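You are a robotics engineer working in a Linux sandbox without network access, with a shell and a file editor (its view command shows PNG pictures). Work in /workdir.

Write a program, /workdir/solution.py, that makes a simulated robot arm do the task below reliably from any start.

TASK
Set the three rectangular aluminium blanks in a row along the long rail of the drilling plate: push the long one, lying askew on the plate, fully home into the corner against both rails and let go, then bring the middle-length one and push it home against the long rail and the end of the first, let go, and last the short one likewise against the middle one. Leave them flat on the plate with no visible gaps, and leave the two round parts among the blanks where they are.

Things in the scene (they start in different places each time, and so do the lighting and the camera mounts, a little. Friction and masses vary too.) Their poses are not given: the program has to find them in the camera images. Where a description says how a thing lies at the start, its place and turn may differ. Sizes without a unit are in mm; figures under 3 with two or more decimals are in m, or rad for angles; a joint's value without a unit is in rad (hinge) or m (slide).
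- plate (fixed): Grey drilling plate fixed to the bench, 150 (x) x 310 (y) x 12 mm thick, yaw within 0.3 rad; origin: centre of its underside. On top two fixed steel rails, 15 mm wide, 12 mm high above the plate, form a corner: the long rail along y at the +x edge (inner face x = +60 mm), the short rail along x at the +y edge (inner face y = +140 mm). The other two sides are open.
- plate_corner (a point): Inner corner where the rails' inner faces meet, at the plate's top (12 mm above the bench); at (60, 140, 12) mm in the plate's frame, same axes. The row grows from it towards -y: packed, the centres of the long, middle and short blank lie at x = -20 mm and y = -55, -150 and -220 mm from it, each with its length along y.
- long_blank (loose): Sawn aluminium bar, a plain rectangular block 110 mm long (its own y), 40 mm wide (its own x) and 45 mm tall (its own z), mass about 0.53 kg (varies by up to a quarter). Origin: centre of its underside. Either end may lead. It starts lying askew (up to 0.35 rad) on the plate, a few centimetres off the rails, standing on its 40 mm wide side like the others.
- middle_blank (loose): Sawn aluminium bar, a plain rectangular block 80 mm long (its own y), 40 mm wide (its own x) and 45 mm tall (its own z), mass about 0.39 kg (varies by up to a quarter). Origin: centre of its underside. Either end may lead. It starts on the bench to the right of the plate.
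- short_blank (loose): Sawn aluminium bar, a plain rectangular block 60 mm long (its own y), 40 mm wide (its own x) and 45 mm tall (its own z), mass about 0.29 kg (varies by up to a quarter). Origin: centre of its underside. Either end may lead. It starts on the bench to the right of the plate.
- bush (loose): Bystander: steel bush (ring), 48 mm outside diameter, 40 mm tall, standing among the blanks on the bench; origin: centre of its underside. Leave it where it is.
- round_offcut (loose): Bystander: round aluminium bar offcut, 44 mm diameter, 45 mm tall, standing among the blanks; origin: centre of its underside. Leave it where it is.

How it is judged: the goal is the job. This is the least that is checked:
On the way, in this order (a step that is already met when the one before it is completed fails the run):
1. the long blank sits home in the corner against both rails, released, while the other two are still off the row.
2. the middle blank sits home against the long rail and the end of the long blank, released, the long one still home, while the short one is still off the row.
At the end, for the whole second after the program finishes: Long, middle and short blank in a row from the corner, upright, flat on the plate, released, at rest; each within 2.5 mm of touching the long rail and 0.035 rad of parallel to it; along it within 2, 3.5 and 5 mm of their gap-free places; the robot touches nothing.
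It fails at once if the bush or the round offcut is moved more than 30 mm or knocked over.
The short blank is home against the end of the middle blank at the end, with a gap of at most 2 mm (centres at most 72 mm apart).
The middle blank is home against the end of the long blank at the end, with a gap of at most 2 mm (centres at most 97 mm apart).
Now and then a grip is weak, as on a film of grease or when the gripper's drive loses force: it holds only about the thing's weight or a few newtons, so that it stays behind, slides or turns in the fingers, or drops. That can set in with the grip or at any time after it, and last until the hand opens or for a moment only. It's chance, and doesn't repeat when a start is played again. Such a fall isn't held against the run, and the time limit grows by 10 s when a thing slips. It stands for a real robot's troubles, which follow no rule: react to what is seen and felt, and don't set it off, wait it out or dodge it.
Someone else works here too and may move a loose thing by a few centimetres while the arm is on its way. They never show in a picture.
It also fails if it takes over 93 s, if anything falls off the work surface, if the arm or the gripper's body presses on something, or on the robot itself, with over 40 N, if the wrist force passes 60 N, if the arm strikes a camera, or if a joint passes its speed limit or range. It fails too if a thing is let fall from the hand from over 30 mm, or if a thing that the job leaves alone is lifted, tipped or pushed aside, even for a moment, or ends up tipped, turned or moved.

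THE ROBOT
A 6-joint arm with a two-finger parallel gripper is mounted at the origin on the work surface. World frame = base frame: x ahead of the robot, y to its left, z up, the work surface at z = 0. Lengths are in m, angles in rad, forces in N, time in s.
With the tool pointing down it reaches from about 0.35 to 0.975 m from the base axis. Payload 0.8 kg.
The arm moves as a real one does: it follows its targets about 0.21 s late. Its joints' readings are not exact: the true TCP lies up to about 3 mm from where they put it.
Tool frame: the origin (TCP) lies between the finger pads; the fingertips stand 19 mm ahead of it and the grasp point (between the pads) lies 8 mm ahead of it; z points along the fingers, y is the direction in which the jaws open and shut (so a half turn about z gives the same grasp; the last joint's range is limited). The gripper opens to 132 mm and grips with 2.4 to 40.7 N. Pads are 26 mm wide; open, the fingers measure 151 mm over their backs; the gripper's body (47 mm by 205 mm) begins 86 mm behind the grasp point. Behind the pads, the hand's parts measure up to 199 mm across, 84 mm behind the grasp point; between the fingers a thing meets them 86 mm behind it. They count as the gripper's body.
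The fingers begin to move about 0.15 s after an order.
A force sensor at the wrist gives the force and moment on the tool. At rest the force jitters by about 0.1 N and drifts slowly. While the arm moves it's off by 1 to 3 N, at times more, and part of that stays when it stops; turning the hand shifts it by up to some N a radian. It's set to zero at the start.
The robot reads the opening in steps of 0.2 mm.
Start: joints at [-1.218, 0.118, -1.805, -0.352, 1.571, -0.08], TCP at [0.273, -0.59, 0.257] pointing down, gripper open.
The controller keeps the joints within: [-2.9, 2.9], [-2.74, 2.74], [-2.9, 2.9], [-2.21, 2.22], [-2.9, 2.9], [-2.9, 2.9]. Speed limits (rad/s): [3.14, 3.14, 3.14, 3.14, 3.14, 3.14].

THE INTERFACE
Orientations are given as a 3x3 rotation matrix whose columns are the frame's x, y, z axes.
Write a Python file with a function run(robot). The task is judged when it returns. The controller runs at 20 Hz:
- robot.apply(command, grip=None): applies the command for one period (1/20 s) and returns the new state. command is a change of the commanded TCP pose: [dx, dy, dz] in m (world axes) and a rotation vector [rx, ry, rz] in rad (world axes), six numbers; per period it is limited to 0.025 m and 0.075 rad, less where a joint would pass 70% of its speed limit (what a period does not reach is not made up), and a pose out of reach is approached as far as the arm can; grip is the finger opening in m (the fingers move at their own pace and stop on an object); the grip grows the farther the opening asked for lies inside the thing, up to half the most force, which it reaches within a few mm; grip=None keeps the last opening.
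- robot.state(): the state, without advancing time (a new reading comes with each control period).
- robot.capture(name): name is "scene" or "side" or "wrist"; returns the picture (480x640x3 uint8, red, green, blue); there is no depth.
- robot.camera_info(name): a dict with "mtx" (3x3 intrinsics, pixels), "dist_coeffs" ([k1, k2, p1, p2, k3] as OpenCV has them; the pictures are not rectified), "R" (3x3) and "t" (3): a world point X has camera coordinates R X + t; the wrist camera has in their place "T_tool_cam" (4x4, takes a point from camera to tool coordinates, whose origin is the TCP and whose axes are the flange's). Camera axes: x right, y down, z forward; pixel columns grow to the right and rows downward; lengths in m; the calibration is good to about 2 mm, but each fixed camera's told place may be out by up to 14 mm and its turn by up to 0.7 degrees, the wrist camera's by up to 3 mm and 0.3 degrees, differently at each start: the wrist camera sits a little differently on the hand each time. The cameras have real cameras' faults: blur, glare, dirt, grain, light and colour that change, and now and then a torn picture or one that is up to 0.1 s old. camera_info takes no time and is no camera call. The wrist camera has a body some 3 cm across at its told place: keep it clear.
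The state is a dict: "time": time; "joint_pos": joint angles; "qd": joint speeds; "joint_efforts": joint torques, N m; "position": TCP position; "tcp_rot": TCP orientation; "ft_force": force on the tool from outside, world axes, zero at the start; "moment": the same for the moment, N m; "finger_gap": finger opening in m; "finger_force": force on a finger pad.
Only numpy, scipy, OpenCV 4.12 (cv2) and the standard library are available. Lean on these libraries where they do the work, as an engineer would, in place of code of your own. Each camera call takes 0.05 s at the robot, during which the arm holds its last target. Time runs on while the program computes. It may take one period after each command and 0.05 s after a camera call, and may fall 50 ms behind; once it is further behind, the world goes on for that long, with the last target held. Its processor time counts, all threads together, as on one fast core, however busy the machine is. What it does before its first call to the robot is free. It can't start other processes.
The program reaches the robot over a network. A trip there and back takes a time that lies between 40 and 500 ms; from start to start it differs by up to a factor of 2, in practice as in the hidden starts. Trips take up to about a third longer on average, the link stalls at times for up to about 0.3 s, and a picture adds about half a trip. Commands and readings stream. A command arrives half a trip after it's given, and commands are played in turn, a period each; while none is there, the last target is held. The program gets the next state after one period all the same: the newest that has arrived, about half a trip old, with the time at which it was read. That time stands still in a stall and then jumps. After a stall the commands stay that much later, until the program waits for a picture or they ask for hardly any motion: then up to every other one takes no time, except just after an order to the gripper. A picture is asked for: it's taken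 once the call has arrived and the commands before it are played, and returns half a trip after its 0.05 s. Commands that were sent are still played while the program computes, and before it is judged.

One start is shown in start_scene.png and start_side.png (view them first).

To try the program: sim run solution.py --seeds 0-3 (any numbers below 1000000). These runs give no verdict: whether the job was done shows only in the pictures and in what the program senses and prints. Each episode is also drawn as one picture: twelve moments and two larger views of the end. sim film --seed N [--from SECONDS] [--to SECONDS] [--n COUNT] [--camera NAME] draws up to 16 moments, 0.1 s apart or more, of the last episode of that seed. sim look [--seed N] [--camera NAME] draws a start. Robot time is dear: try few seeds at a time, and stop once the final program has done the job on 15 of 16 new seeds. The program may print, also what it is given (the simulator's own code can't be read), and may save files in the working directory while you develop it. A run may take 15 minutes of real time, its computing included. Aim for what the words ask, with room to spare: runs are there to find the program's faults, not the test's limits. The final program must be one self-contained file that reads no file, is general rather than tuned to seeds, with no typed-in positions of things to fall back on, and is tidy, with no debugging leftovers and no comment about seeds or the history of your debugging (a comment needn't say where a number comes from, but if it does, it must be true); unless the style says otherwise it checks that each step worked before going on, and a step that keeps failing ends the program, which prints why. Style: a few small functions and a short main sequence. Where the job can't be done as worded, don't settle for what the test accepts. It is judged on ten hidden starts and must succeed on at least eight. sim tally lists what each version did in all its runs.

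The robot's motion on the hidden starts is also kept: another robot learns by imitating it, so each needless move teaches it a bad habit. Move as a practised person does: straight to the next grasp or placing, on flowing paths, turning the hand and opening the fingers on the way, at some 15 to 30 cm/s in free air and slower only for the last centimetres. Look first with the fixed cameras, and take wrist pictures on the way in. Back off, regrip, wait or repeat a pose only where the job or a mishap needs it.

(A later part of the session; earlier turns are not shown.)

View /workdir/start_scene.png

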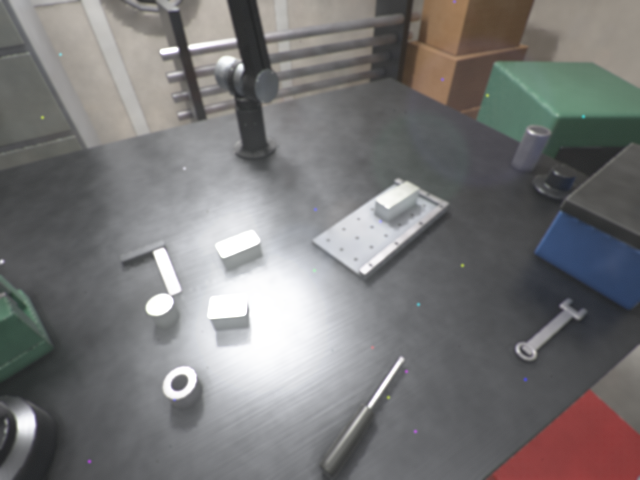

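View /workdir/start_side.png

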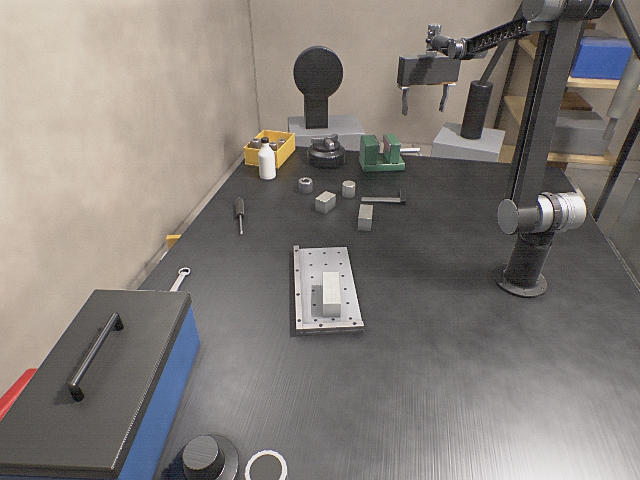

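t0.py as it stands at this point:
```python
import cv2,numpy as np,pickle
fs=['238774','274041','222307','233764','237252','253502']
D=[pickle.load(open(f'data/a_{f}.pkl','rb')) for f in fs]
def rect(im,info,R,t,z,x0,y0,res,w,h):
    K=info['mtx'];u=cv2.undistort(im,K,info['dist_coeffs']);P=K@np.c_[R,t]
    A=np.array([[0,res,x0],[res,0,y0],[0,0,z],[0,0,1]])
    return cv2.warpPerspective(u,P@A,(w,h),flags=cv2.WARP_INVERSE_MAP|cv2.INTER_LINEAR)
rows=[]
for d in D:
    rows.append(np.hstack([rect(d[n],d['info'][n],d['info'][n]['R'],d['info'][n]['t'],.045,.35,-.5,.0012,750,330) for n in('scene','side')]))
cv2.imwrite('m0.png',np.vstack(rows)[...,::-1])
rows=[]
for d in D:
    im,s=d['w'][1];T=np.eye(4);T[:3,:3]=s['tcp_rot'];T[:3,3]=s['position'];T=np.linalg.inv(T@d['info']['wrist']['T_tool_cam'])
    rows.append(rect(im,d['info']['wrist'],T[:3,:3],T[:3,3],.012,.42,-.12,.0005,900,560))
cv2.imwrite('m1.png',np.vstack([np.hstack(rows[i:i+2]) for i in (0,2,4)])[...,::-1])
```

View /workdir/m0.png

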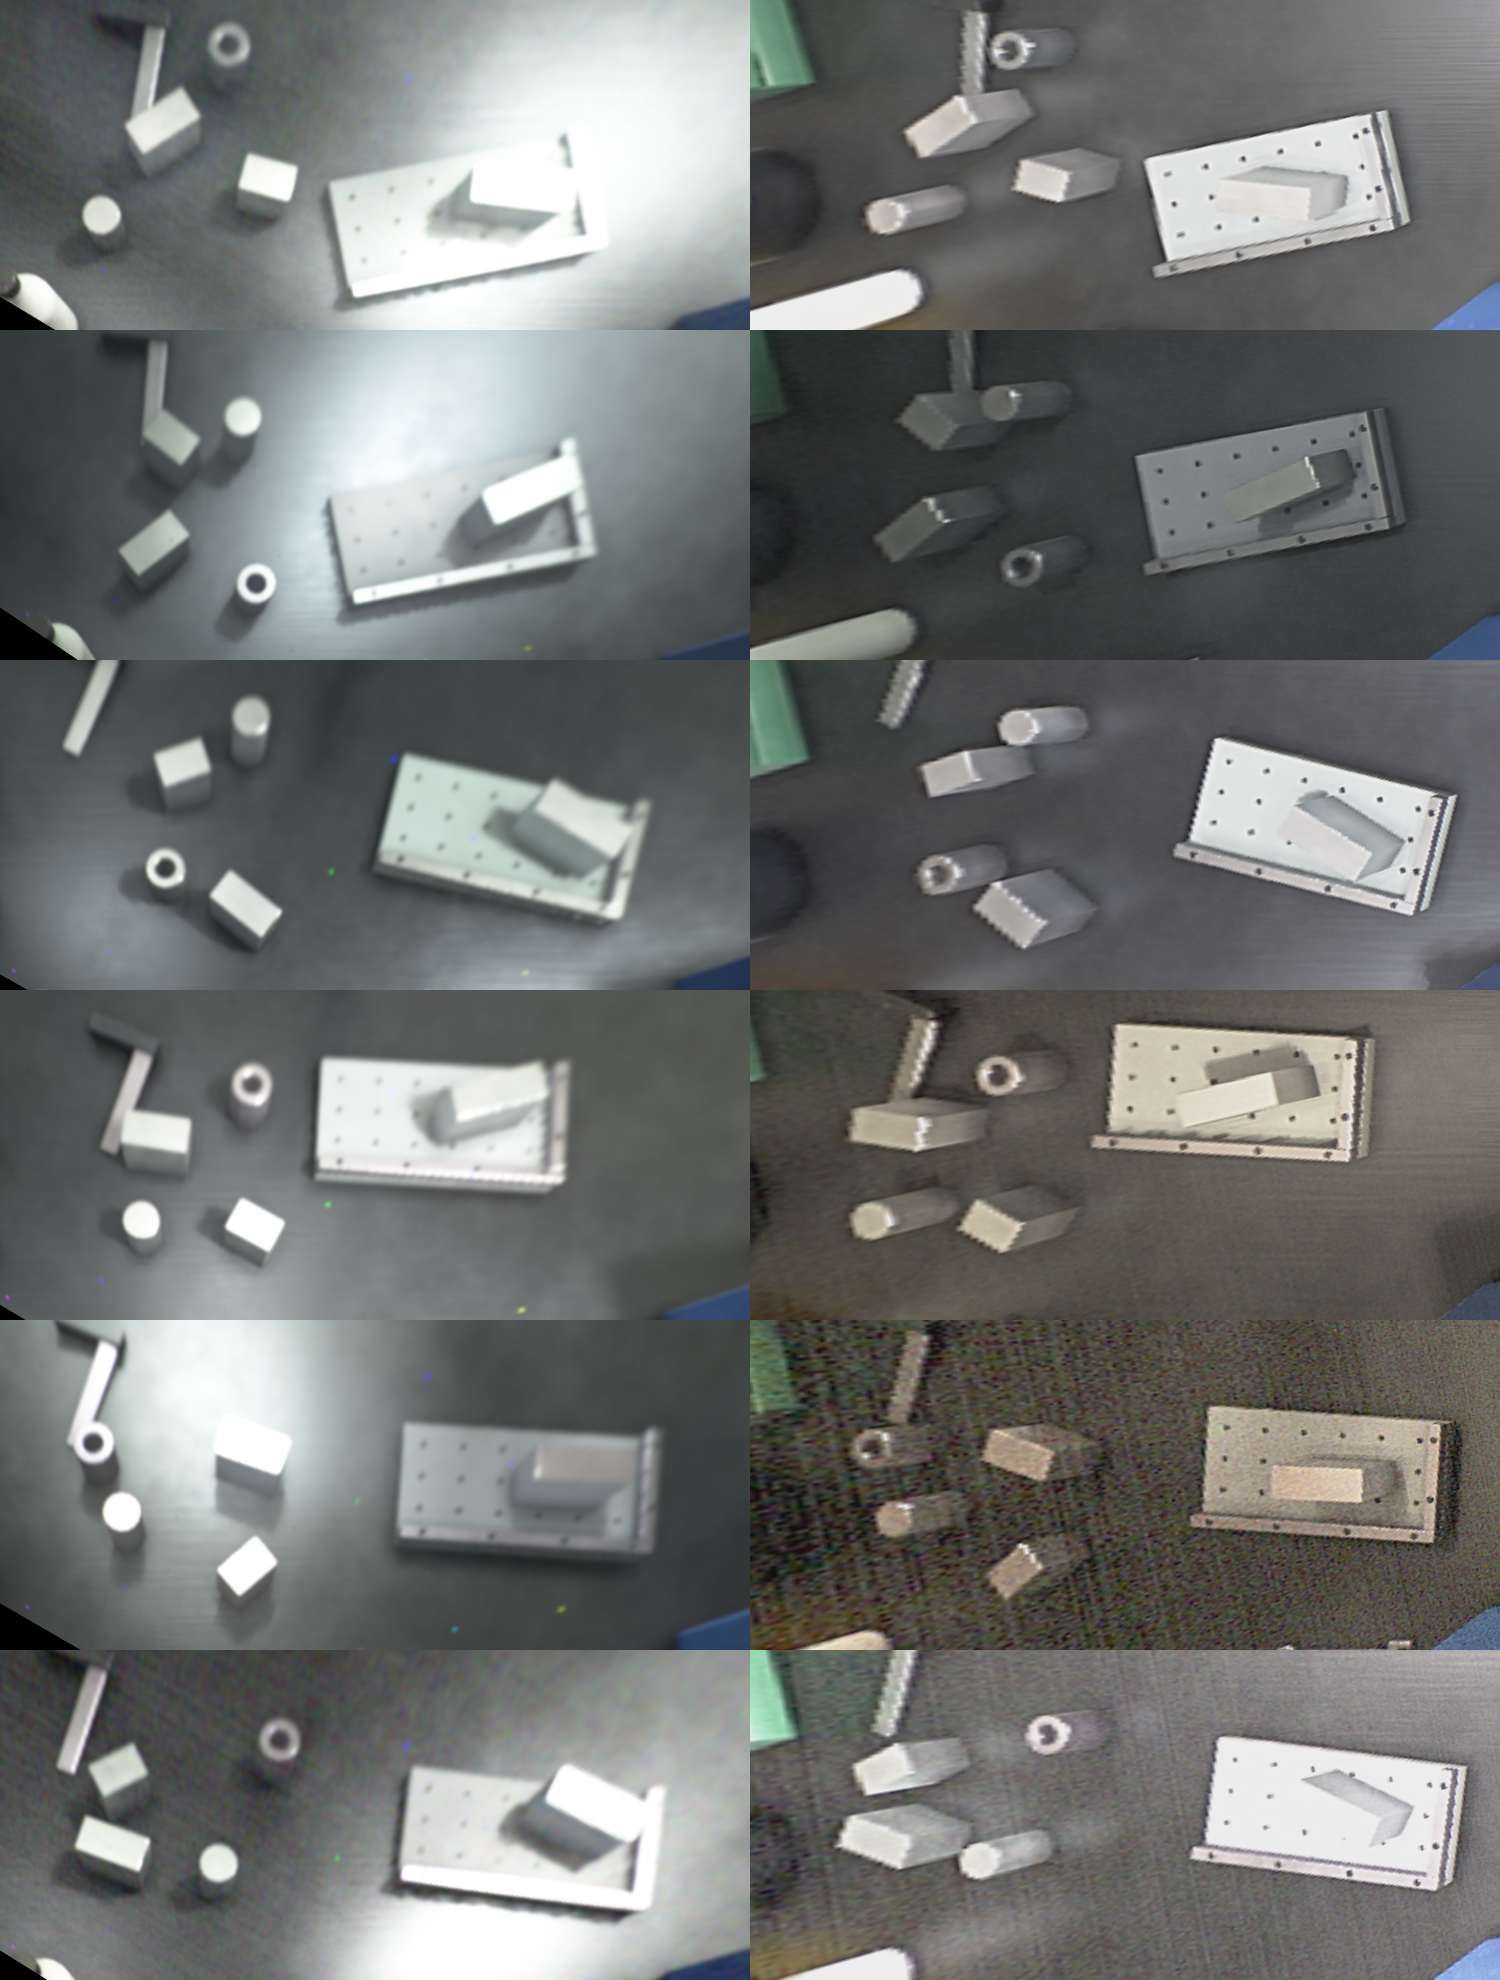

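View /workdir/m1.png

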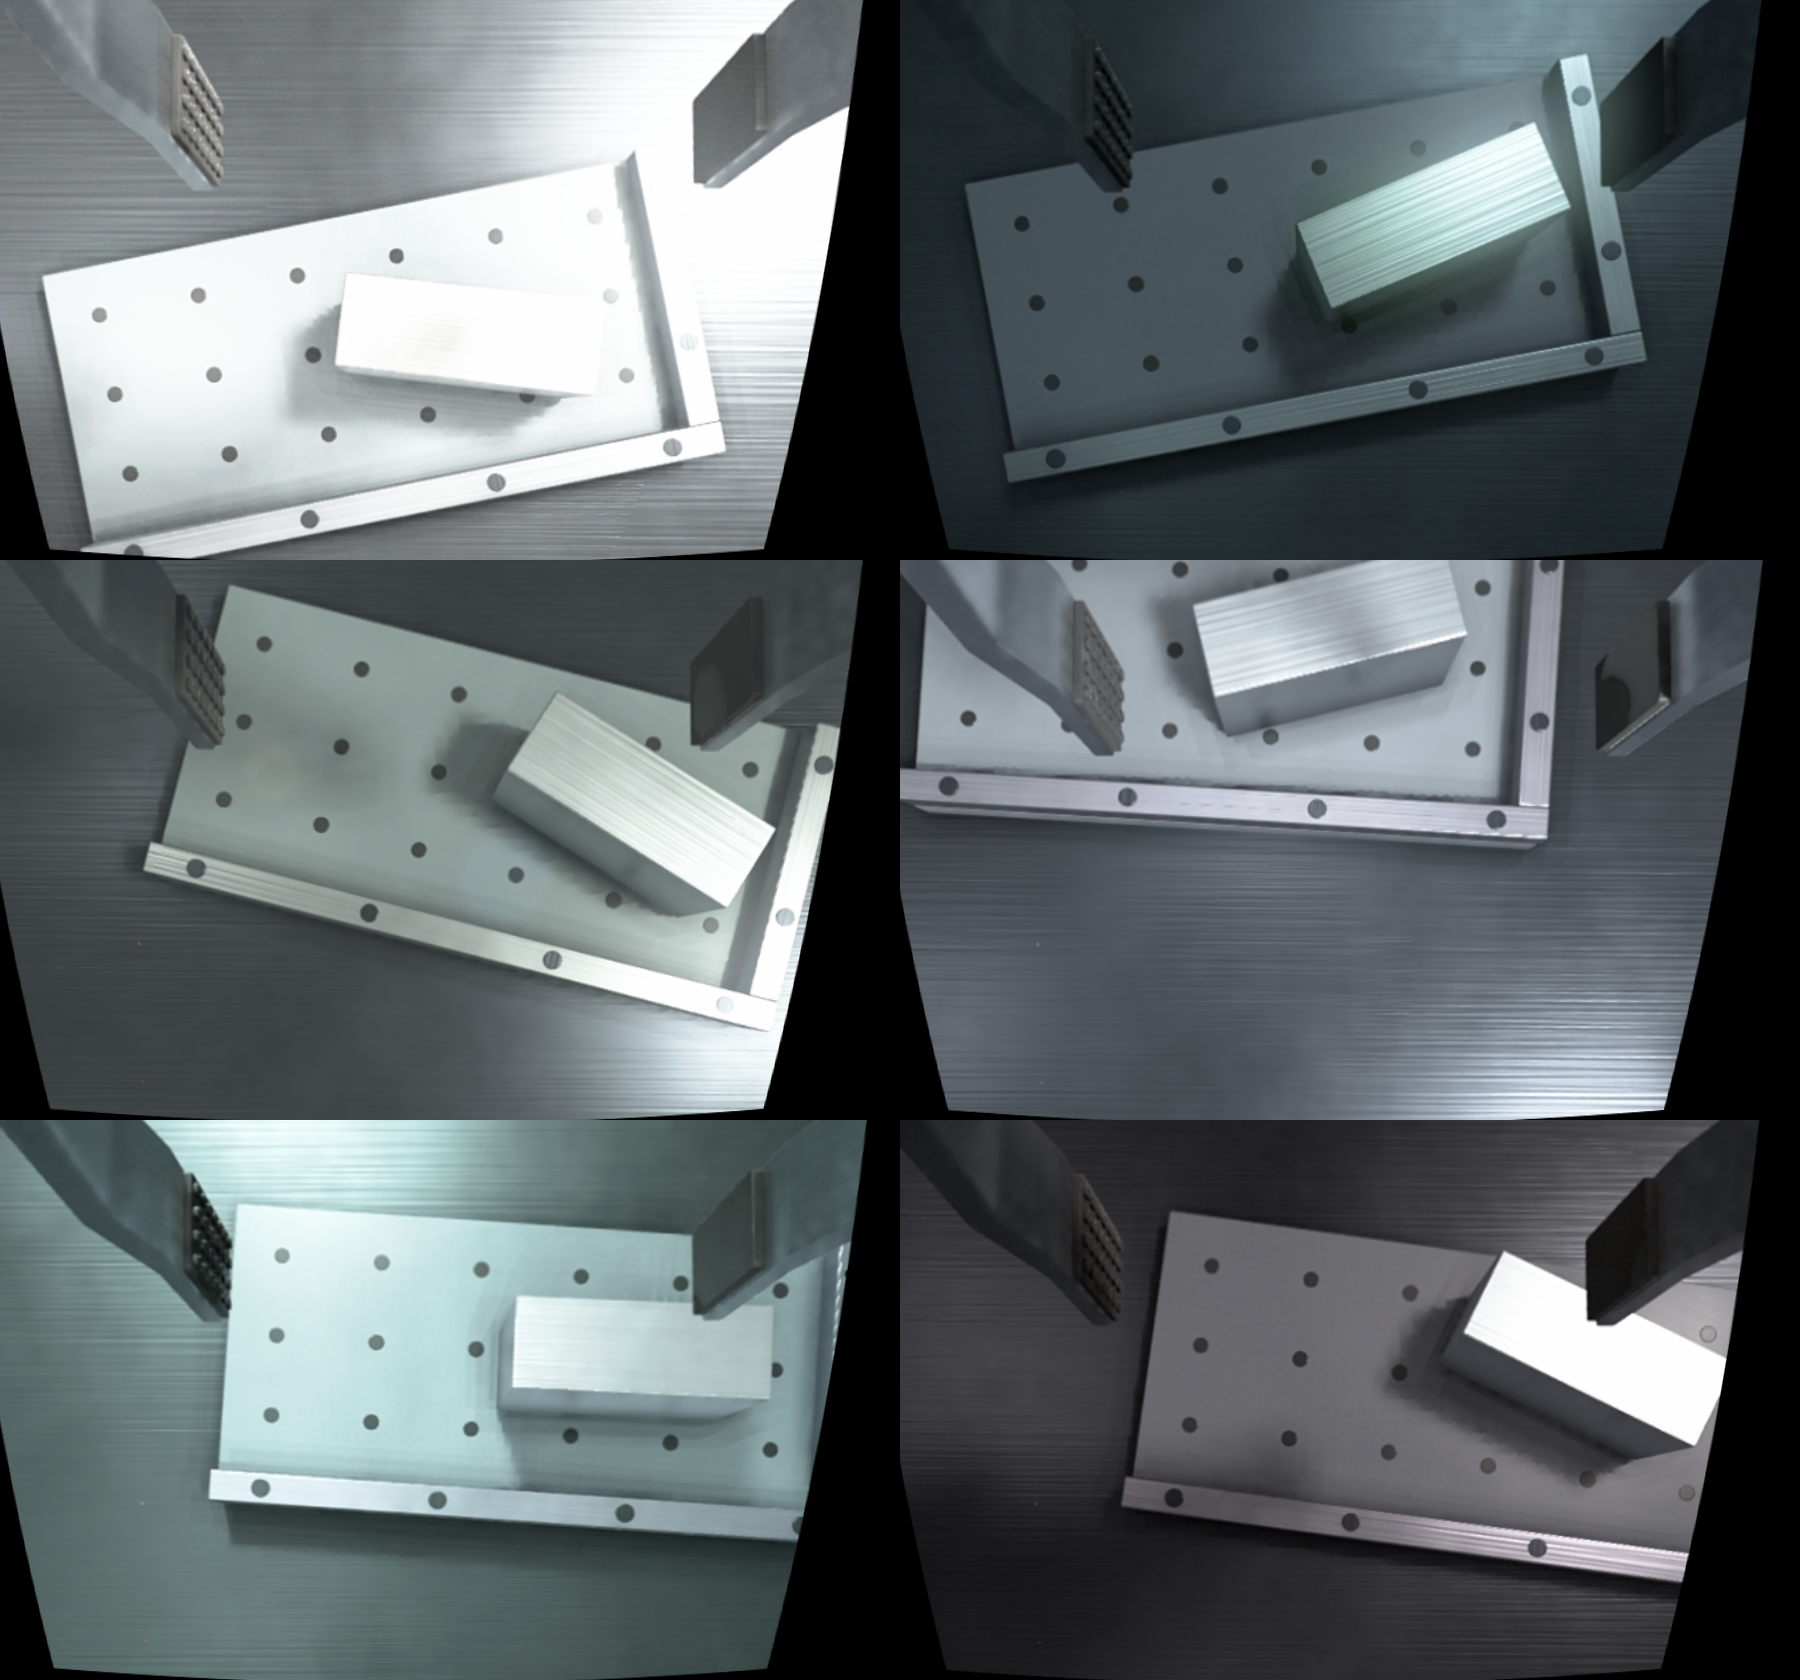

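```bash
cd /workdir; cat > part_vision.py <<'E'
"""Set three aluminium blanks in a row along the rail of a drilling plate.

Things are found by matching their edges in the pictures: the fixed cameras say
roughly where, the wrist camera says exactly. Each blank is gripped across its
width, slid home until both stops are felt, let go, and checked by eye.
"""
from collections import namedtuple

import cv2
import numpy as np
from scipy.spatial.transform import Rotation

cv2.setNumThreads(1)

WIDTH, HEIGHT = 0.040, 0.045
LENGTH = {"long": 0.110, "middle": 0.080, "short": 0.060}
PLATE_TOP, RAIL_TOP = 0.012, 0.024
CORNER = np.array([0.060, 0.140, PLATE_TOP])      # in the plate's frame
UP = np.array([0.0, 0.0, 1.0])


class Failure(Exception):
    """A step that cannot be completed."""


# ---------------------------------------------------------------- geometry

def pose(position, yaw=0.0):
    T = np.eye(4)
    T[:3, :3] = cv2.Rodrigues(UP * yaw)[0]
    T[:3, 3] = position
    return T


def yaw_of(T):
    return np.arctan2(T[1, 0], T[0, 0])


def wrap(angle, period=2 * np.pi):
    return (angle + period / 2) % period - period / 2


def transform(T, points):
    return np.asarray(points) @ T[:3, :3].T + T[:3, 3]


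def unit(v):
    return v / (np.linalg.norm(v, axis=-1, keepdims=True) + 1e-12)


def box_corners(low, high):
    return np.array(np.meshgrid(*zip(low, high))).reshape(3, -1).T


# ---------------------------------------------------------------- edge models
# A model is an array [n, 4, 3]: per edge sample its place, its direction and
# the outward normals of the two faces that meet there.

def line(a, b, face1, face2, step=0.006):
    a, b = np.array(a, float), np.array(b, float)
    n = max(2, round(np.linalg.norm(b - a) / step))
    return [(a + (b - a) * (i + 0.5) / n, unit(b - a), face1, face2) for i in range(n)]


def circle(centre, radius, n, face=UP):
    rays = [np.array([np.cos(a), np.sin(a), 0]) for a in np.arange(n) * 2 * np.pi / n]
    return [(centre + radius * r, np.cross(UP, r), face, r) for r in rays]


def box_model(size):
    """The twelve edges of a block whose origin is the centre of its underside."""
    half, axes, edges = np.array(size) / 2, np.eye(3), []
    for k in range(3):
        for s1, s2 in ((1, 1), (1, -1), (-1, 1), (-1, -1)):
            f1, f2 = s1 * axes[k - 1], s2 * axes[k - 2]
            middle = (f1 + f2 + UP) * half
            edges += line(middle - axes[k] * half, middle + axes[k] * half, f1, f2)
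    return np.array(edges)


def round_model(radius, height, bore=None):
    edges = circle(UP * height, radius, 24) + circle(UP * 0, radius, 16, -UP)
    return np.array(edges + (circle(UP * height, bore, 12) if bore else []))


def plate_model():
    """Outline, rails and holes; the hole pattern was measured in wrist pictures."""
    x, y, (cx, cy, _), edges = 0.075, 0.155, CORNER, []
    outlines = {PLATE_TOP: [(cx, -y), (-x, -y), (-x, cy)],
                RAIL_TOP: [(-x, cy), (-x, y), (x, y), (x, -y), (cx, -y), (cx, cy), (-x, cy)]}
    for z, points in outlines.items():
        for a, b in zip(points, points[1:]):
            edges += line((*a, z), (*b, z), UP, UP, 0.008)
    for hx in (-0.05, -0.01, 0.03):
        for hy in np.arange(6) * 0.05 - 0.13:
            edges += circle(np.array([hx, hy, PLATE_TOP]), 0.0037, 4)
    return np.array(edges)


PLATE = plate_model()
BLANK = {name: box_model((WIDTH, length, HEIGHT)) for name, length in LENGTH.items()}
ROUND = {"bush": round_model(0.024, 0.040, 0.0135), "offcut": round_model(0.022, 0.045)}
Match = namedtuple("Match", "pose quality")


# ---------------------------------------------------------------- vision

class View:
    """An undistorted picture and the pose of the camera that took it."""

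    def __init__(self, picture, info, camera_pose):
        self.K, self.camera_pose = np.array(info["mtx"]), camera_pose
        size = picture.shape[1::-1]
        maps = cv2.initUndistortRectifyMap(self.K, np.array(info["dist_coeffs"]), None,
                                           self.K, size, cv2.CV_16SC2)
        straight = cv2.remap(picture, *maps, cv2.INTER_LINEAR, borderMode=cv2.BORDER_REPLICATE)
        self.image = cv2.GaussianBlur(cv2.sqrt(straight.astype(np.float32) + 8), (0, 0), 0.9)
        self.clear = cv2.inRange(maps[0], (3, 3), (size[0] - 4, size[1] - 4))
        coarse = self.image[::4, ::2]
        self.noise = 0.01 + np.median(np.abs(coarse[:, 1:] - coarse[:, :-1])) / 2

    @property
    def P(self):
        return self.K @ np.linalg.inv(self.camera_pose)[:3]

    def project(self, points):
        h = transform(self.P, points)
        return h[:, :2] / np.maximum(h[:, 2:], 1e-3)

    def hide(self, corners):
        """Ignore what lies behind the convex body with these corners."""
        hull = cv2.convexHull(self.project(corners).astype(np.int32))
        cv2.fillConvexPoly(self.clear, hull, 0)

    def facing(self, model, T):
        """The model's samples that face the camera, in its own frame."""
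        rays = transform(np.linalg.inv(T), self.camera_pose[:3, 3]) - model[:, 0]
        return model[np.einsum("nfi,ni->nf", model[:, 2:], unit(rays)).max(1) > 0.06]


def sample(image, uv):
    return cv2.remap(image, uv.astype(np.float32), None, cv2.INTER_LINEAR)


def edge_field(view, z, origin, shape, cell):
    """Edge directions on the plane at height z, seen from above, as (cos 2a, sin 2a)."""
    fine = cell / 2
    grid = np.array([[0, fine, origin[0]], [fine, 0, origin[1]], [0, 0, z], [0, 0, 1]])
    size, H = (2 * shape[1], 2 * shape[0]), view.P @ grid
    flags = cv2.WARP_INVERSE_MAP | cv2.INTER_LINEAR
    top = cv2.warpPerspective(view.image, H, size, flags=flags, borderMode=cv2.BORDER_REPLICATE)
    top = cv2.GaussianBlur(top, (0, 0), 1.0)[::2, ::2]
    clear = cv2.warpPerspective(view.clear, H, size, flags=flags)[::2, ::2] > 250
    gx, gy = (cv2.Sobel(top, -1, *d, scale=1 / 8) for d in ((0, 1), (1, 0)))
    xx, yy, xy = (cv2.transform(g, np.full((1, 3), 1 / 3)) for g in (gx * gx, gy * gy, gx * gy))
    level = xx + yy + cv2.blur(xx + yy, (5, 5)) + (2 * view.noise) ** 2
    return np.array([yy - xx, -2 * xy]) * clear / level


def score_grid(view, model, z, low, high, yaws, cell):
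    """How well the model's level edges match at each (yaw, x, y) of a grid."""
    nx, ny = (np.ceil((high - low) / cell) + 1).astype(int)
    model = model[np.abs(model[:, 1, 2]) < 0.5]
    pad = int(np.linalg.norm(model[:, 0, :2], axis=1).max() / cell) + 2
    fields = {h: edge_field(view, z + h, low - pad * cell, (nx + 2 * pad, ny + 2 * pad), cell)
              for h in np.unique(model[:, 0, 2].round(4))}
    scores = np.zeros((len(yaws), nx, ny), np.float32)
    for score, yaw in zip(scores, yaws):
        seen = view.facing(model, pose([*(low + high) / 2, z], yaw))
        cells = np.rint(transform(pose(0, yaw), seen[:, 0])[:, :2] / cell).astype(int) + pad
        angles = 2 * (np.arctan2(seen[:, 1, 1], seen[:, 1, 0]) + yaw)
        for (i, j), h, c, s in zip(cells.tolist(), seen[:, 0, 2].round(4),
                                   np.cos(angles).tolist(), np.sin(angles).tolist()):
            window = fields[h][:, i:i + nx, j:j + ny]
            score += c * window[0] + s * window[1]
        score /= len(seen)
    return scores


def edge_offsets(view, model, T, reach):
    """For each visible sample: its place, its image normal, and the offset (pixels)
    and strength (0..1) of the best picture edge within reach along that normal."""
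    seen = view.facing(model, T)
    points = transform(T, seen[:, 0])
    uv = view.project(points)
    along = unit(view.project(transform(T, seen[:, 0] + 1e-3 * seen[:, 1])) - uv)
    normal = along[:, ::-1] * (1, -1)
    steps = np.arange(-reach - 2, reach + 3)
    track = uv[:, None] + steps[:, None] * normal[:, None]
    left, right = (sample(view.image, track + s * along[:, None]) for s in (-1, 1))
    both = left + right
    across = np.sqrt(((both[:, 2:] - both[:, :-2]) ** 2).mean(2)) / 4
    slant = np.sqrt(((left - right)[:, 1:-1] ** 2).mean(2)) / 2
    before, at, after = across[:, :-2], across[:, 1:-1], across[:, 2:]
    height = np.maximum(at - 2 * slant[:, 1:-1], 0) * (at >= before) * (at >= after)
    strength = height / (height + 2 * view.noise)
    merit = np.sqrt(height) * strength * np.exp(-(steps[2:-2] / reach) ** 2)
    best = np.arange(len(uv)), merit.argmax(1)
    shift = (after - before)[best] / (2 * np.maximum((2 * at - before - after)[best], 1e-6))
    clear = sample(view.clear, uv[:, None])[:, 0] > 250
    offset = steps[2:-2][best[1]] + np.clip(shift, -0.5, 0.5)
    return points[clear], normal[clear], offset[clear], strength[best][clear], len(seen)


ON_BENCH = (0.02, 0.02, 1e-5, 1e-5, 1e-5, 0.3)    # spread allowed in x, y, z and about them
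NEAR = (0.02, 0.02, 0.002, 0.002, 0.002, 0.3)


def fit(view, model, T, spread=ON_BENCH, reaches=(5, 4, 3, 2, 2)):
    """Draw the model onto the picture's edges by robust least squares."""
    T, moved, prior = T.copy(), np.zeros(6), np.diag(1 / np.square(spread))
    P = view.P
    for reach in reaches:
        points, normal, offset, strength, _ = edge_offsets(view, model, T, reach)
        h = transform(P, points)
        slope = (normal @ P[:2, :3] - (normal * h[:, :2]).sum(1)[:, None] / h[:, 2:] * P[2, :3]) / h[:, 2:]
        J = np.hstack([slope, np.cross(points - T[:3, 3], slope)])
        step = np.zeros(6)
        for scale in (reach, reach / 2, reach / 3):
            weight = 0.3 * strength / (1 + ((offset - J @ step) / scale) ** 2) ** 2
            step = np.linalg.solve(J.T * weight @ J + prior, J.T * weight @ offset - prior @ moved)
        moved += step
        T[:3, 3] += step[:3]
        T[:3, :3] = cv2.Rodrigues(step[3:])[0] @ T[:3, :3]
    _, _, offset, strength, total = edge_offsets(view, model, T, 2)
    support = np.sum(strength * np.exp(-(offset / 1.5) ** 2))
    return Match(T, support / max(len(offset), 0.6 * total))


def search(views, model, z, low, high, yaws, spread=ON_BENCH, cell=0.003, slack=0.0, count=4):
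    """The likeliest poses of a thing standing at height z between low and high (x, y).
    The views may disagree by slack. Returns a list of one Match per view for each."""
    low, high, k = np.array(low), np.array(high), round(slack / cell)
    grids = [score_grid(v, model, z, low, high, yaws, cell) for v in views]
    kernel = np.ones((2 * k + 1, 2 * k + 1), np.uint8)
    total = sum(np.array([cv2.dilate(s, kernel) for s in grid]) for grid in grids)
    found = []
    for _ in range(count):
        a, i, j = np.unravel_index(total.argmax(), total.shape)
        i0, j0, matches = max(i - k, 0), max(j - k, 0), []
        for view, grid in zip(views, grids):
            window = grid[a, i0:i + k + 1, j0:j + k + 1]
            xy = low + cell * (np.unravel_index(window.argmax(), window.shape) + np.array([i0, j0]))
            matches.append(fit(view, model, pose([*xy, z], yaws[a]), spread))
        found.append(matches)
        r = 2 * k + 2
        total[max(a - 2, 0):a + 3, max(i - r, 0):i + r + 1, max(j - r, 0):j + r + 1] = -1
    return sorted(found, key=lambda ms: -sum(m.quality for m in ms))
E
cat > viz.py <<'E'
import cv2,numpy as np
def draw(view,items,scale=1):
    im=np.clip(view.image**2-8,0,255).astype(np.uint8)[...,::-1].copy()
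    im[view.clear==0]//=2
    im=cv2.resize(im,None,fx=scale,fy=scale)
    for model,T,col in items:
        s=view.facing(model,T); X=s[:,0]@T[:3,:3].T+T[:3,3]
        for u in view.project(X): cv2.circle(im,tuple(int(x) for x in ((u+.5)*scale-.5)*16),16,col,-1,cv2.LINE_AA,4)
    return im
E
cat > t1.py <<'E'
from part_vision import *
import pickle,time,viz
np.set_printoptions(precision=4,suppress=True,linewidth=200)
fs=['238774','274041','222307','233764','237252','253502']
D=[pickle.load(open(f'data/a_{f}.pkl','rb')) for f in fs]
def fv(d,n):
    i=d['info'][n];T=np.eye(4);T[:3,:3]=i['R'];T[:3,3]=i['t'];return View(d[n],i,np.linalg.inv(T))
def wv(d,k):
    im,s=d['w'][k];T=np.eye(4);T[:3,:3]=s['tcp_rot'];T[:3,3]=s['position'];return View(im,d['info']['wrist'],T@d['info']['wrist']['T_tool_cam'])
def pr(n,r):
    for ms in r: print('  ',n,' | '.join(f"{m.pose[0,3]*1e3:6.1f} {m.pose[1,3]*1e3:6.1f} {m.pose[2,3]*1e3:4.1f} {yaw_of(m.pose):6.3f} q{m.quality:.2f}" for m in ms))
rows=[]
for d in D:
    t=time.process_time();V=[fv(d,'scene'),fv(d,'side')];t1=time.process_time()
    r=search(V,PLATE,0,(.35,-.15),(.8,.35),np.arange(-.32,.33,.04),cell=.004,slack=.016,count=2);t2=time.process_time()
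    print(t1-t,t2-t1,V[0].noise,V[1].noise);pr('plate',r)
    W=wv(d,1);t=time.process_time()
    c=r[0][0].pose
    rw=search([W],PLATE,0,c[:2,3]-.03,c[:2,3]+.03,yaw_of(c)+np.arange(-3,4)*.02,spread=(.02,.02,.005,.01,.01,.1),count=1);pr('wplate',rw);print(time.process_time()-t,W.noise, cv2.Rodrigues(rw[0][0].pose[:3,:3])[0].ravel())
    for v,m in zip(V,r[0]): v.camera_pose[:2,3]+=rw[0][0].pose[:2,3]-m.pose[:2,3]
    items=[[],[],[]];W0=wv(d,0)
    for n,mod in [('middle',BLANK['middle']),('short',BLANK['short']),*ROUND.items()]:
        t=time.process_time();yaws=np.arange(18)*np.pi/18 if n in BLANK else [0]
        r=search(V,mod,0,(.35,-.45),(.78,-.08),yaws,cell=.004,slack=.008,count=3);pr(n,r)
        c=r[0][0].pose[:2,3];t1=time.process_time()
        r2=search([W0],mod,0,c-.06,c+.06,yaws,spread=NEAR,count=2);pr('  w',r2);print('   ',t1-t,time.process_time()-t1)
        for k,m in enumerate(r[0]+r2[0]): items[k].append((mod,m.pose,(0,0,255)))
    c=rw[0][0].pose;r=search([W],BLANK['long'],.012,c[:2,3]-.1,c[:2,3]+.1,yaw_of(c)+np.arange(-5,6)*.1,spread=NEAR,count=3);pr('long',r)
    rows.append(np.hstack([viz.draw(V[0],items[0]),viz.draw(W0,items[2]),viz.draw(W,[(PLATE,c,(0,0,255)),(BLANK['long'],r[0][0].pose,(255,0,0))])]))
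cv2.imwrite('m0.png',np.vstack(rows[:3]));cv2.imwrite('m1.png',np.vstack(rows[3:]))
E
python3 t1.py
```

```text
0.04409375300000007 0.29321932900000003 0.05108405 0.031260975
   plate  593.6   71.2  0.0  0.168 q0.25 |  591.8   94.5 -0.0  0.192 q0.53
   plate  613.3   60.9  0.0  0.193 q0.25 |  602.4   43.0 -0.0  0.193 q0.39
   wplate  601.6   68.3  2.5  0.196 q0.82
0.03981443000000007 0.021092424 [ 0.0025 -0.0014  0.1963]
   middle  500.2 -308.5  0.0  0.584 q0.44 |  510.7 -297.8 -0.0  0.549 q0.65
   middle  480.3 -279.3  0.0  0.616 q0.18 |  510.4 -297.0  0.0  0.552 q0.63
   middle  570.3 -173.1 -0.0  2.888 q0.36 |  579.2 -166.7 -0.0  2.921 q0.42
     w  505.9 -303.6  0.6  0.573 q0.60
     w  530.2 -341.0  0.0  0.587 q0.21
    0.109601069 0.019983810999999907
   short  567.8 -182.5  0.0  2.879 q0.42 |  576.6 -176.8 -0.0  2.935 q0.61
   short  567.8 -182.6 -0.0 -0.242 q0.40 |  576.3 -176.8 -0.0 -0.171 q0.61
   short  507.3 -317.3  0.0  0.505 q0.33 |  510.6 -297.3 -0.0  0.656 q0.56
     w  573.3 -177.7  0.0  2.865 q0.56
     w  574.3 -160.6 -0.0  2.999 q0.19
    0.10682906400000003 0.030500310999999947
   bush  406.6 -227.9  0.0 -0.000 q0.60 |  421.9 -221.9 -0.0 -0.000 q0.64
   bush  611.7 -382.3 -0.0  0.000 q0.41 |  623.5 -372.7 -0.0  0.000 q0.41
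   bush  506.8 -325.5  0.0 -0.000 q0.22 |  523.3 -323.8  0.0 -0.000 q0.36
     w  411.8 -224.4 -0.7  0.000 q0.77
     w  415.9 -235.2 -0.0  0.000 q0.15
    0.04514700500000002 0.010269022000000128
   offcut  615.7 -381.9  0.0 -0.000 q0.66 |  618.3 -363.3 -0.0 -0.000 q0.50
   offcut  412.5 -225.4 -0.0 -0.000 q0.38 |  419.9 -214.1  0.0  0.000 q0.72
   offcut  513.1 -325.5 -0.0  0.000 q0.26 |  523.6 -314.3  0.0 -0.000 q0.45
     w  617.1 -376.4 -0.4  0.000 q0.78
     w  562.9 -394.3 -0.0  0.000 q0.13
    0.02678845100000027 0.0079172970000001
   long  592.4  109.8 12.3 -0.119 q0.64
   long  591.0   98.3 11.8 -0.120 q0.51
   long  576.8  -14.2 11.8  0.197 q0.26
0.030839982999999904 0.25417374299999995 0.03175641 0.027884254
   plate  563.5   73.5 -0.0  0.197 q0.50 |  552.4   80.8 -0.0  0.188 q0.69
   plate  560.7   87.3  0.0  0.198 q0.34 |  545.8  114.7 -0.0  0.189 q0.50
   wplate  557.2   79.0  1.4  0.188 q0.73
0.02410275400000028 0.02392889 [-0.0005 -0.003   0.1882]
   middle  598.4 -310.4 -0.0  0.669 q0.48 |  592.9 -308.5  0.0  0.627 q0.57
   middle  662.5 -194.3 -0.0  1.020 q0.29 |  661.3 -192.2  0.0  0.975 q0.22
   middle  610.1 -116.9  0.0  1.763 q0.20 |  598.5 -107.8  0.0  1.772 q0.27
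     w  595.4 -315.2 -0.3  0.666 q0.87
     w  586.3 -303.6 -0.6  0.660 q0.47
    0.08660510999999982 0.021114793999999826
   short  471.6 -288.7 -0.0  2.464 q0.43 |  465.7 -288.4 -0.0  2.481 q0.51
   short  592.6 -302.9  0.0  0.672 q0.40 |  593.3 -310.0  0.0  0.747 q0.54
   short  604.3 -317.8  0.0  0.664 q0.35 |  594.0 -311.4 -0.0  0.753 q0.54
     w  464.5 -292.5 -0.9  2.466 q0.63
     w  504.2 -326.6 -0.0  2.358 q0.16
    0.074212803 0.023219332000000037
   bush  644.4 -186.6 -0.0 -0.000 q0.66 |  641.6 -183.9  0.0 -0.000 q0.58
   bush  442.0 -205.2 -0.0  0.000 q0.36 |  439.9 -210.0 -0.0  0.000 q0.43
   bush  577.7 -289.8  0.0  0.000 q0.15 |  582.0 -307.0  0.0  0.000 q0.29
     w  644.1 -188.8 -0.6 -0.000 q0.65
     w  641.1 -199.3 -0.1  0.000 q0.23
    0.038684996000000194 0.01122565799999986
   offcut  648.0 -188.0  0.0 -0.000 q0.68 |  639.1 -175.7  0.0  0.000 q0.63
   offcut  447.5 -203.5 -0.0  0.000 q0.72 |  441.9 -200.5  0.0 -0.000 q0.56
   offcut  587.2 -295.7 -0.0  0.000 q0.31 |  577.4 -286.3 -0.0 -0.000 q0.36
     w  641.9 -191.5  0.1 -0.000 q0.43
     w  644.5 -200.9 -0.0  0.000 q0.18
    0.026369543000000384 0.007409135999999705
   long  542.1  136.6 11.7  0.398 q0.70
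   long  586.2  145.1 11.9  0.191 q0.53
   long  590.3  124.0 12.1  0.190 q0.44
0.021553160999999932 0.20848210399999978 0.032232292 0.030615339
   plate  541.1  132.3  0.0 -0.241 q0.57 |  556.6  144.2 -0.0 -0.246 q0.67
   plate  545.5  149.2  0.0 -0.237 q0.37 |  560.1  158.7  0.0 -0.245 q0.60
   wplate  543.5  125.7  0.9 -0.254 q0.70
0.023681865999999996 0.019973764 [ 0.0022 -0.0048 -0.2538]
   middle  643.9 -212.2  0.0  2.473 q0.49 |  642.9 -207.4 -0.0  2.481 q0.60
   middle  472.4 -278.3  0.0  0.276 q0.33 |  472.3 -277.3 -0.0  0.250 q0.53
   middle  436.9 -206.9  0.0  1.472 q0.24 |  435.9 -187.7 -0.0  1.624 q0.32
     w  642.2 -214.6 -1.0  2.456 q0.69
     w  650.8 -204.2 -0.5  2.447 q0.45
    0.08636353499999982 0.03325590500000031
   short  474.9 -288.0  0.0  0.278 q0.45 |  472.4 -279.5 -0.0  0.293 q0.66
   short  650.6 -203.9  0.0  2.460 q0.40 |  647.9 -200.9 -0.0  2.427 q0.50
   short  417.6 -197.6 -0.0 -0.007 q0.22 |  417.3 -194.7 -0.0  0.093 q0.46
     w  468.2 -290.5 -1.2  0.316 q0.70
     w  466.1 -283.4 -0.5  0.318 q0.38
    0.10004341000000005 0.026543734000000097
   bush  598.5 -308.5 -0.0  0.000 q0.69 |  596.4 -302.4 -0.0 -0.000 q0.57
   bush  414.4 -203.6 -0.0  0.000 q0.52 |  415.1 -204.8 -0.0  0.000 q0.53
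   bush  471.8 -295.6  0.0  0.000 q0.22 |  475.1 -297.5 -0.0  0.000 q0.34
     w  594.1 -312.6 -0.6  0.000 q0.73
     w  599.5 -303.3 -0.1 -0.000 q0.19
    0.046243980999999934 0.012990936000000008
   offcut  419.5 -205.6  0.0  0.000 q0.69 |  417.3 -196.3 -0.0 -0.000 q0.65
   offcut  600.9 -309.4  0.0 -0.000 q0.62 |  595.2 -295.8 -0.0 -0.000 q0.54
   offcut  477.9 -296.7  0.0  0.000 q0.31 |  476.1 -288.3 -0.0 -0.000 q0.44
     w  413.6 -206.1 -0.4  0.000 q0.72
     w  433.3 -223.0 -0.0 -0.000 q0.26
    0.04715867700000009 0.01469608400000011
   long  552.1  182.8 11.7 -0.566 q0.76
   long  558.0  192.5 11.1 -0.565 q0.47
   long  609.6  156.3 12.1 -0.252 q0.43
0.02607712399999995 0.3127893310000003 0.030044565 0.03889204
   plate  483.0   45.1 -0.0 -0.069 q0.49 |  479.5   46.3  0.0 -0.057 q0.58
   plate  483.9   59.1  0.0 -0.070 q0.34 |  481.6   81.6  0.0 -0.056 q0.52
   wplate  478.2   47.3  2.3 -0.063 q0.74
0.03283414500000026 0.021131048 [ 0.0019 -0.0024 -0.0626]
   middle  513.8 -310.8  0.0  3.029 q0.50 |  515.7 -336.5  0.0  2.994 q0.63
   middle  513.8 -310.8  0.0 -0.095 q0.49 |  515.7 -336.2  0.0 -0.143 q0.63
   middle  621.4 -201.9  0.0  2.613 q0.42 |  626.7 -219.5  0.0  2.646 q0.45
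     w  501.0 -297.0 -0.2  2.984 q0.75
     w  501.0 -297.0 -0.2 -0.157 q0.75
    0.09335086599999975 0.018876737000000254
   short  626.1 -193.3  0.0  2.623 q0.54 |  631.6 -211.4  0.0  2.646 q0.60
   short  515.2 -300.8  0.0  3.051 q0.38 |  516.3 -333.7  0.0  2.920 q0.58
   short  508.4 -337.6  0.0  2.869 q0.22 |  516.2 -336.1 -0.0  2.917 q0.57
     w  629.9 -197.8 -0.3  2.632 q0.70
     w  601.1 -250.8  0.0  2.620 q0.30
    0.05640808500000016 0.01789571199999962
   bush  453.5 -195.0  0.0 -0.000 q0.64 |  452.2 -210.7  0.0  0.000 q0.64
   bush  618.3 -327.9 -0.0 -0.000 q0.42 |  629.7 -360.6  0.0 -0.000 q0.48
   bush  626.7 -183.8  0.0 -0.000 q0.21 |  639.8 -210.8  0.0  0.000 q0.33
     w  451.4 -198.7 -0.7  0.000 q0.80
     w  460.2 -205.9  0.0  0.000 q0.16
    0.027416023999999872 0.008420801000000644
   offcut  620.8 -328.7  0.0  0.000 q0.76 |  624.8 -352.3  0.0 -0.000 q0.64
   offcut  460.3 -194.7  0.0  0.000 q0.56 |  451.2 -205.1  0.0  0.000 q0.57
   offcut  516.7 -292.1  0.0  0.000 q0.30 |  520.5 -301.6 -0.0 -0.000 q0.27
     w  622.3 -337.6 -0.5  0.000 q0.76
     w  599.2 -369.6 -0.0 -0.000 q0.24
    0.026550367000000463 0.00798721399999991
   long  476.5   92.3 12.0  0.238 q0.87
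   long  474.9   98.9 11.9  0.238 q0.59
   long  480.0   77.8 12.0  0.238 q0.54
0.019965157000000566 0.23472880299999943 0.03025938 0.083444364
   plate  532.2  150.8  0.0 -0.065 q0.46 |  541.0  153.1 -0.0 -0.066 q0.53
   plate  533.6  170.9  0.0 -0.063 q0.32 |  541.9  167.5 -0.0 -0.065 q0.51
   wplate  546.4  147.2 -0.9 -0.070 q0.81
0.027952009999999916 0.021319637 [ 0.0029 -0.0027 -0.0698]
   middle  519.6 -200.3  0.0  2.808 q0.33 |  517.9 -184.9 -0.0  2.845 q0.48
   middle  655.1 -199.9  0.0  0.712 q0.27 |  659.8 -195.4 -0.0  0.615 q0.36
   middle  582.5 -284.7 -0.0  0.042 q0.20 |  585.1 -287.0 -0.0  0.196 q0.32
     w  513.8 -201.0 -1.3  2.790 q0.69
     w  517.3 -192.2 -0.6  2.789 q0.40
    0.0671170400000003 0.021395567999999976
   short  659.8 -207.6  0.0  0.639 q0.34 |  656.1 -188.6 -0.0  0.680 q0.49
   short  523.1 -190.3 -0.0  2.807 q0.25 |  518.1 -181.6 -0.0  2.729 q0.39
   short  582.1 -274.9 -0.0  0.031 q0.23 |  583.5 -279.9 -0.0  0.128 q0.27
     w  656.5 -208.1 -1.1  0.700 q0.62
     w  647.4 -215.3 -0.3  0.715 q0.23
    0.06370276200000013 0.020574628000000317
   bush  507.4 -392.8 -0.0  0.000 q0.61 |  511.4 -369.9 -0.0  0.000 q0.39
   bush  590.4 -359.2 -0.0  0.000 q0.52 |  592.0 -343.2  0.0  0.000 q0.45
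   bush  650.2 -200.2 -0.0  0.000 q0.18 |  649.1 -192.6  0.0 -0.000 q0.22
     w  505.2 -391.1 -0.3  0.000 q0.53
     w  516.1 -386.9  0.0 -0.000 q0.27
    0.024918527999999718 0.008449339000000222
   offcut  595.0 -358.1  0.0  0.000 q0.63 |  593.1 -333.7 -0.0 -0.000 q0.51
   offcut  514.0 -391.7  0.0  0.000 q0.41 |  509.9 -363.1 -0.0  0.000 q0.39
   offcut  651.9 -198.9  0.0 -0.000 q0.26 |  646.5 -181.0 -0.0  0.000 q0.29
     w  591.4 -355.3 -0.1 -0.000 q0.52
     w  546.4 -384.2 -0.0 -0.000 q0.19
    0.022146977000000234 0.007326617000000368
   long  546.6  183.6 10.7 -0.047 q0.62
   long  605.4  191.4 11.9 -0.074 q0.38
   long  547.5  196.8 11.5 -0.048 q0.36
0.024687561000000358 0.21105164299999934 0.062373884 0.03742362
   plate  556.9  155.5  0.0 -0.156 q0.29 |  554.3  162.0 -0.0 -0.130 q0.63
   plate  578.2  172.9  0.0 -0.125 q0.31 |  558.0  193.0  0.0 -0.129 q0.49
   wplate  560.4  157.8 -0.2 -0.136 q0.70
0.02320067399999992 0.02296556 [-0.0006 -0.0007 -0.136 ]
   middle  583.3 -364.7 -0.0  2.792 q0.38 |  586.0 -354.7 -0.0  2.823 q0.62
   middle  493.1 -347.2  0.0  0.391 q0.28 |  499.9 -350.6  0.0  0.353 q0.46
   middle  419.9 -428.2  0.0  1.253 q0.34 |  395.5 -445.4  0.0  1.300 q0.29
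     w  581.2 -367.3 -0.6  2.785 q0.91
     w  585.4 -355.9 -0.5  2.787 q0.51
    0.06197644700000016 0.01392260900000064
   short  496.4 -356.3  0.0  0.405 q0.40 |  498.9 -347.0 -0.0  0.431 q0.56
   short  588.3 -352.1 -0.0  2.776 q0.30 |  587.7 -351.8 -0.0  2.708 q0.50
   short  592.4 -340.4 -0.0  2.765 q0.19 |  588.1 -349.3  0.0  2.744 q0.50
     w  493.2 -358.3 -1.1  0.455 q0.64
     w  548.2 -341.8 -0.0  2.791 q0.28
    0.054270779000000324 0.01590164999999999
   bush  456.7 -161.3  0.0  0.000 q0.59 |  458.3 -155.5  0.0  0.000 q0.68
   bush  605.1 -234.8 -0.0  0.000 q0.45 |  607.6 -238.4 -0.0  0.000 q0.50
   bush  495.5 -364.5 -0.0 -0.000 q0.18 |  504.9 -364.5 -0.0 -0.000 q0.34
     w  455.4 -163.1 -0.3 -0.000 q0.55
     w  455.1 -153.2 -0.1  0.000 q0.23
    0.025044905999999756 0.007465936000000006
   offcut  608.7 -235.9  0.0  0.000 q0.69 |  608.4 -228.4 -0.0  0.000 q0.61
   offcut  464.0 -160.8 -0.0 -0.000 q0.41 |  457.1 -147.7  0.0  0.000 q0.70
   offcut  500.9 -364.7 -0.0  0.000 q0.26 |  505.3 -355.8 -0.0 -0.000 q0.44
     w  605.6 -239.1 -0.1  0.000 q0.53
     w  615.8 -282.4  0.0 -0.000 q0.17
    0.02225900000000003 0.007033716999999662
   long  547.3  207.5 10.9 -0.457 q0.71
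   long  603.0   64.4 12.0 -0.136 q0.46
   long  605.7  179.3 12.1 -0.135 q0.33
```

View /workdir/m0.png

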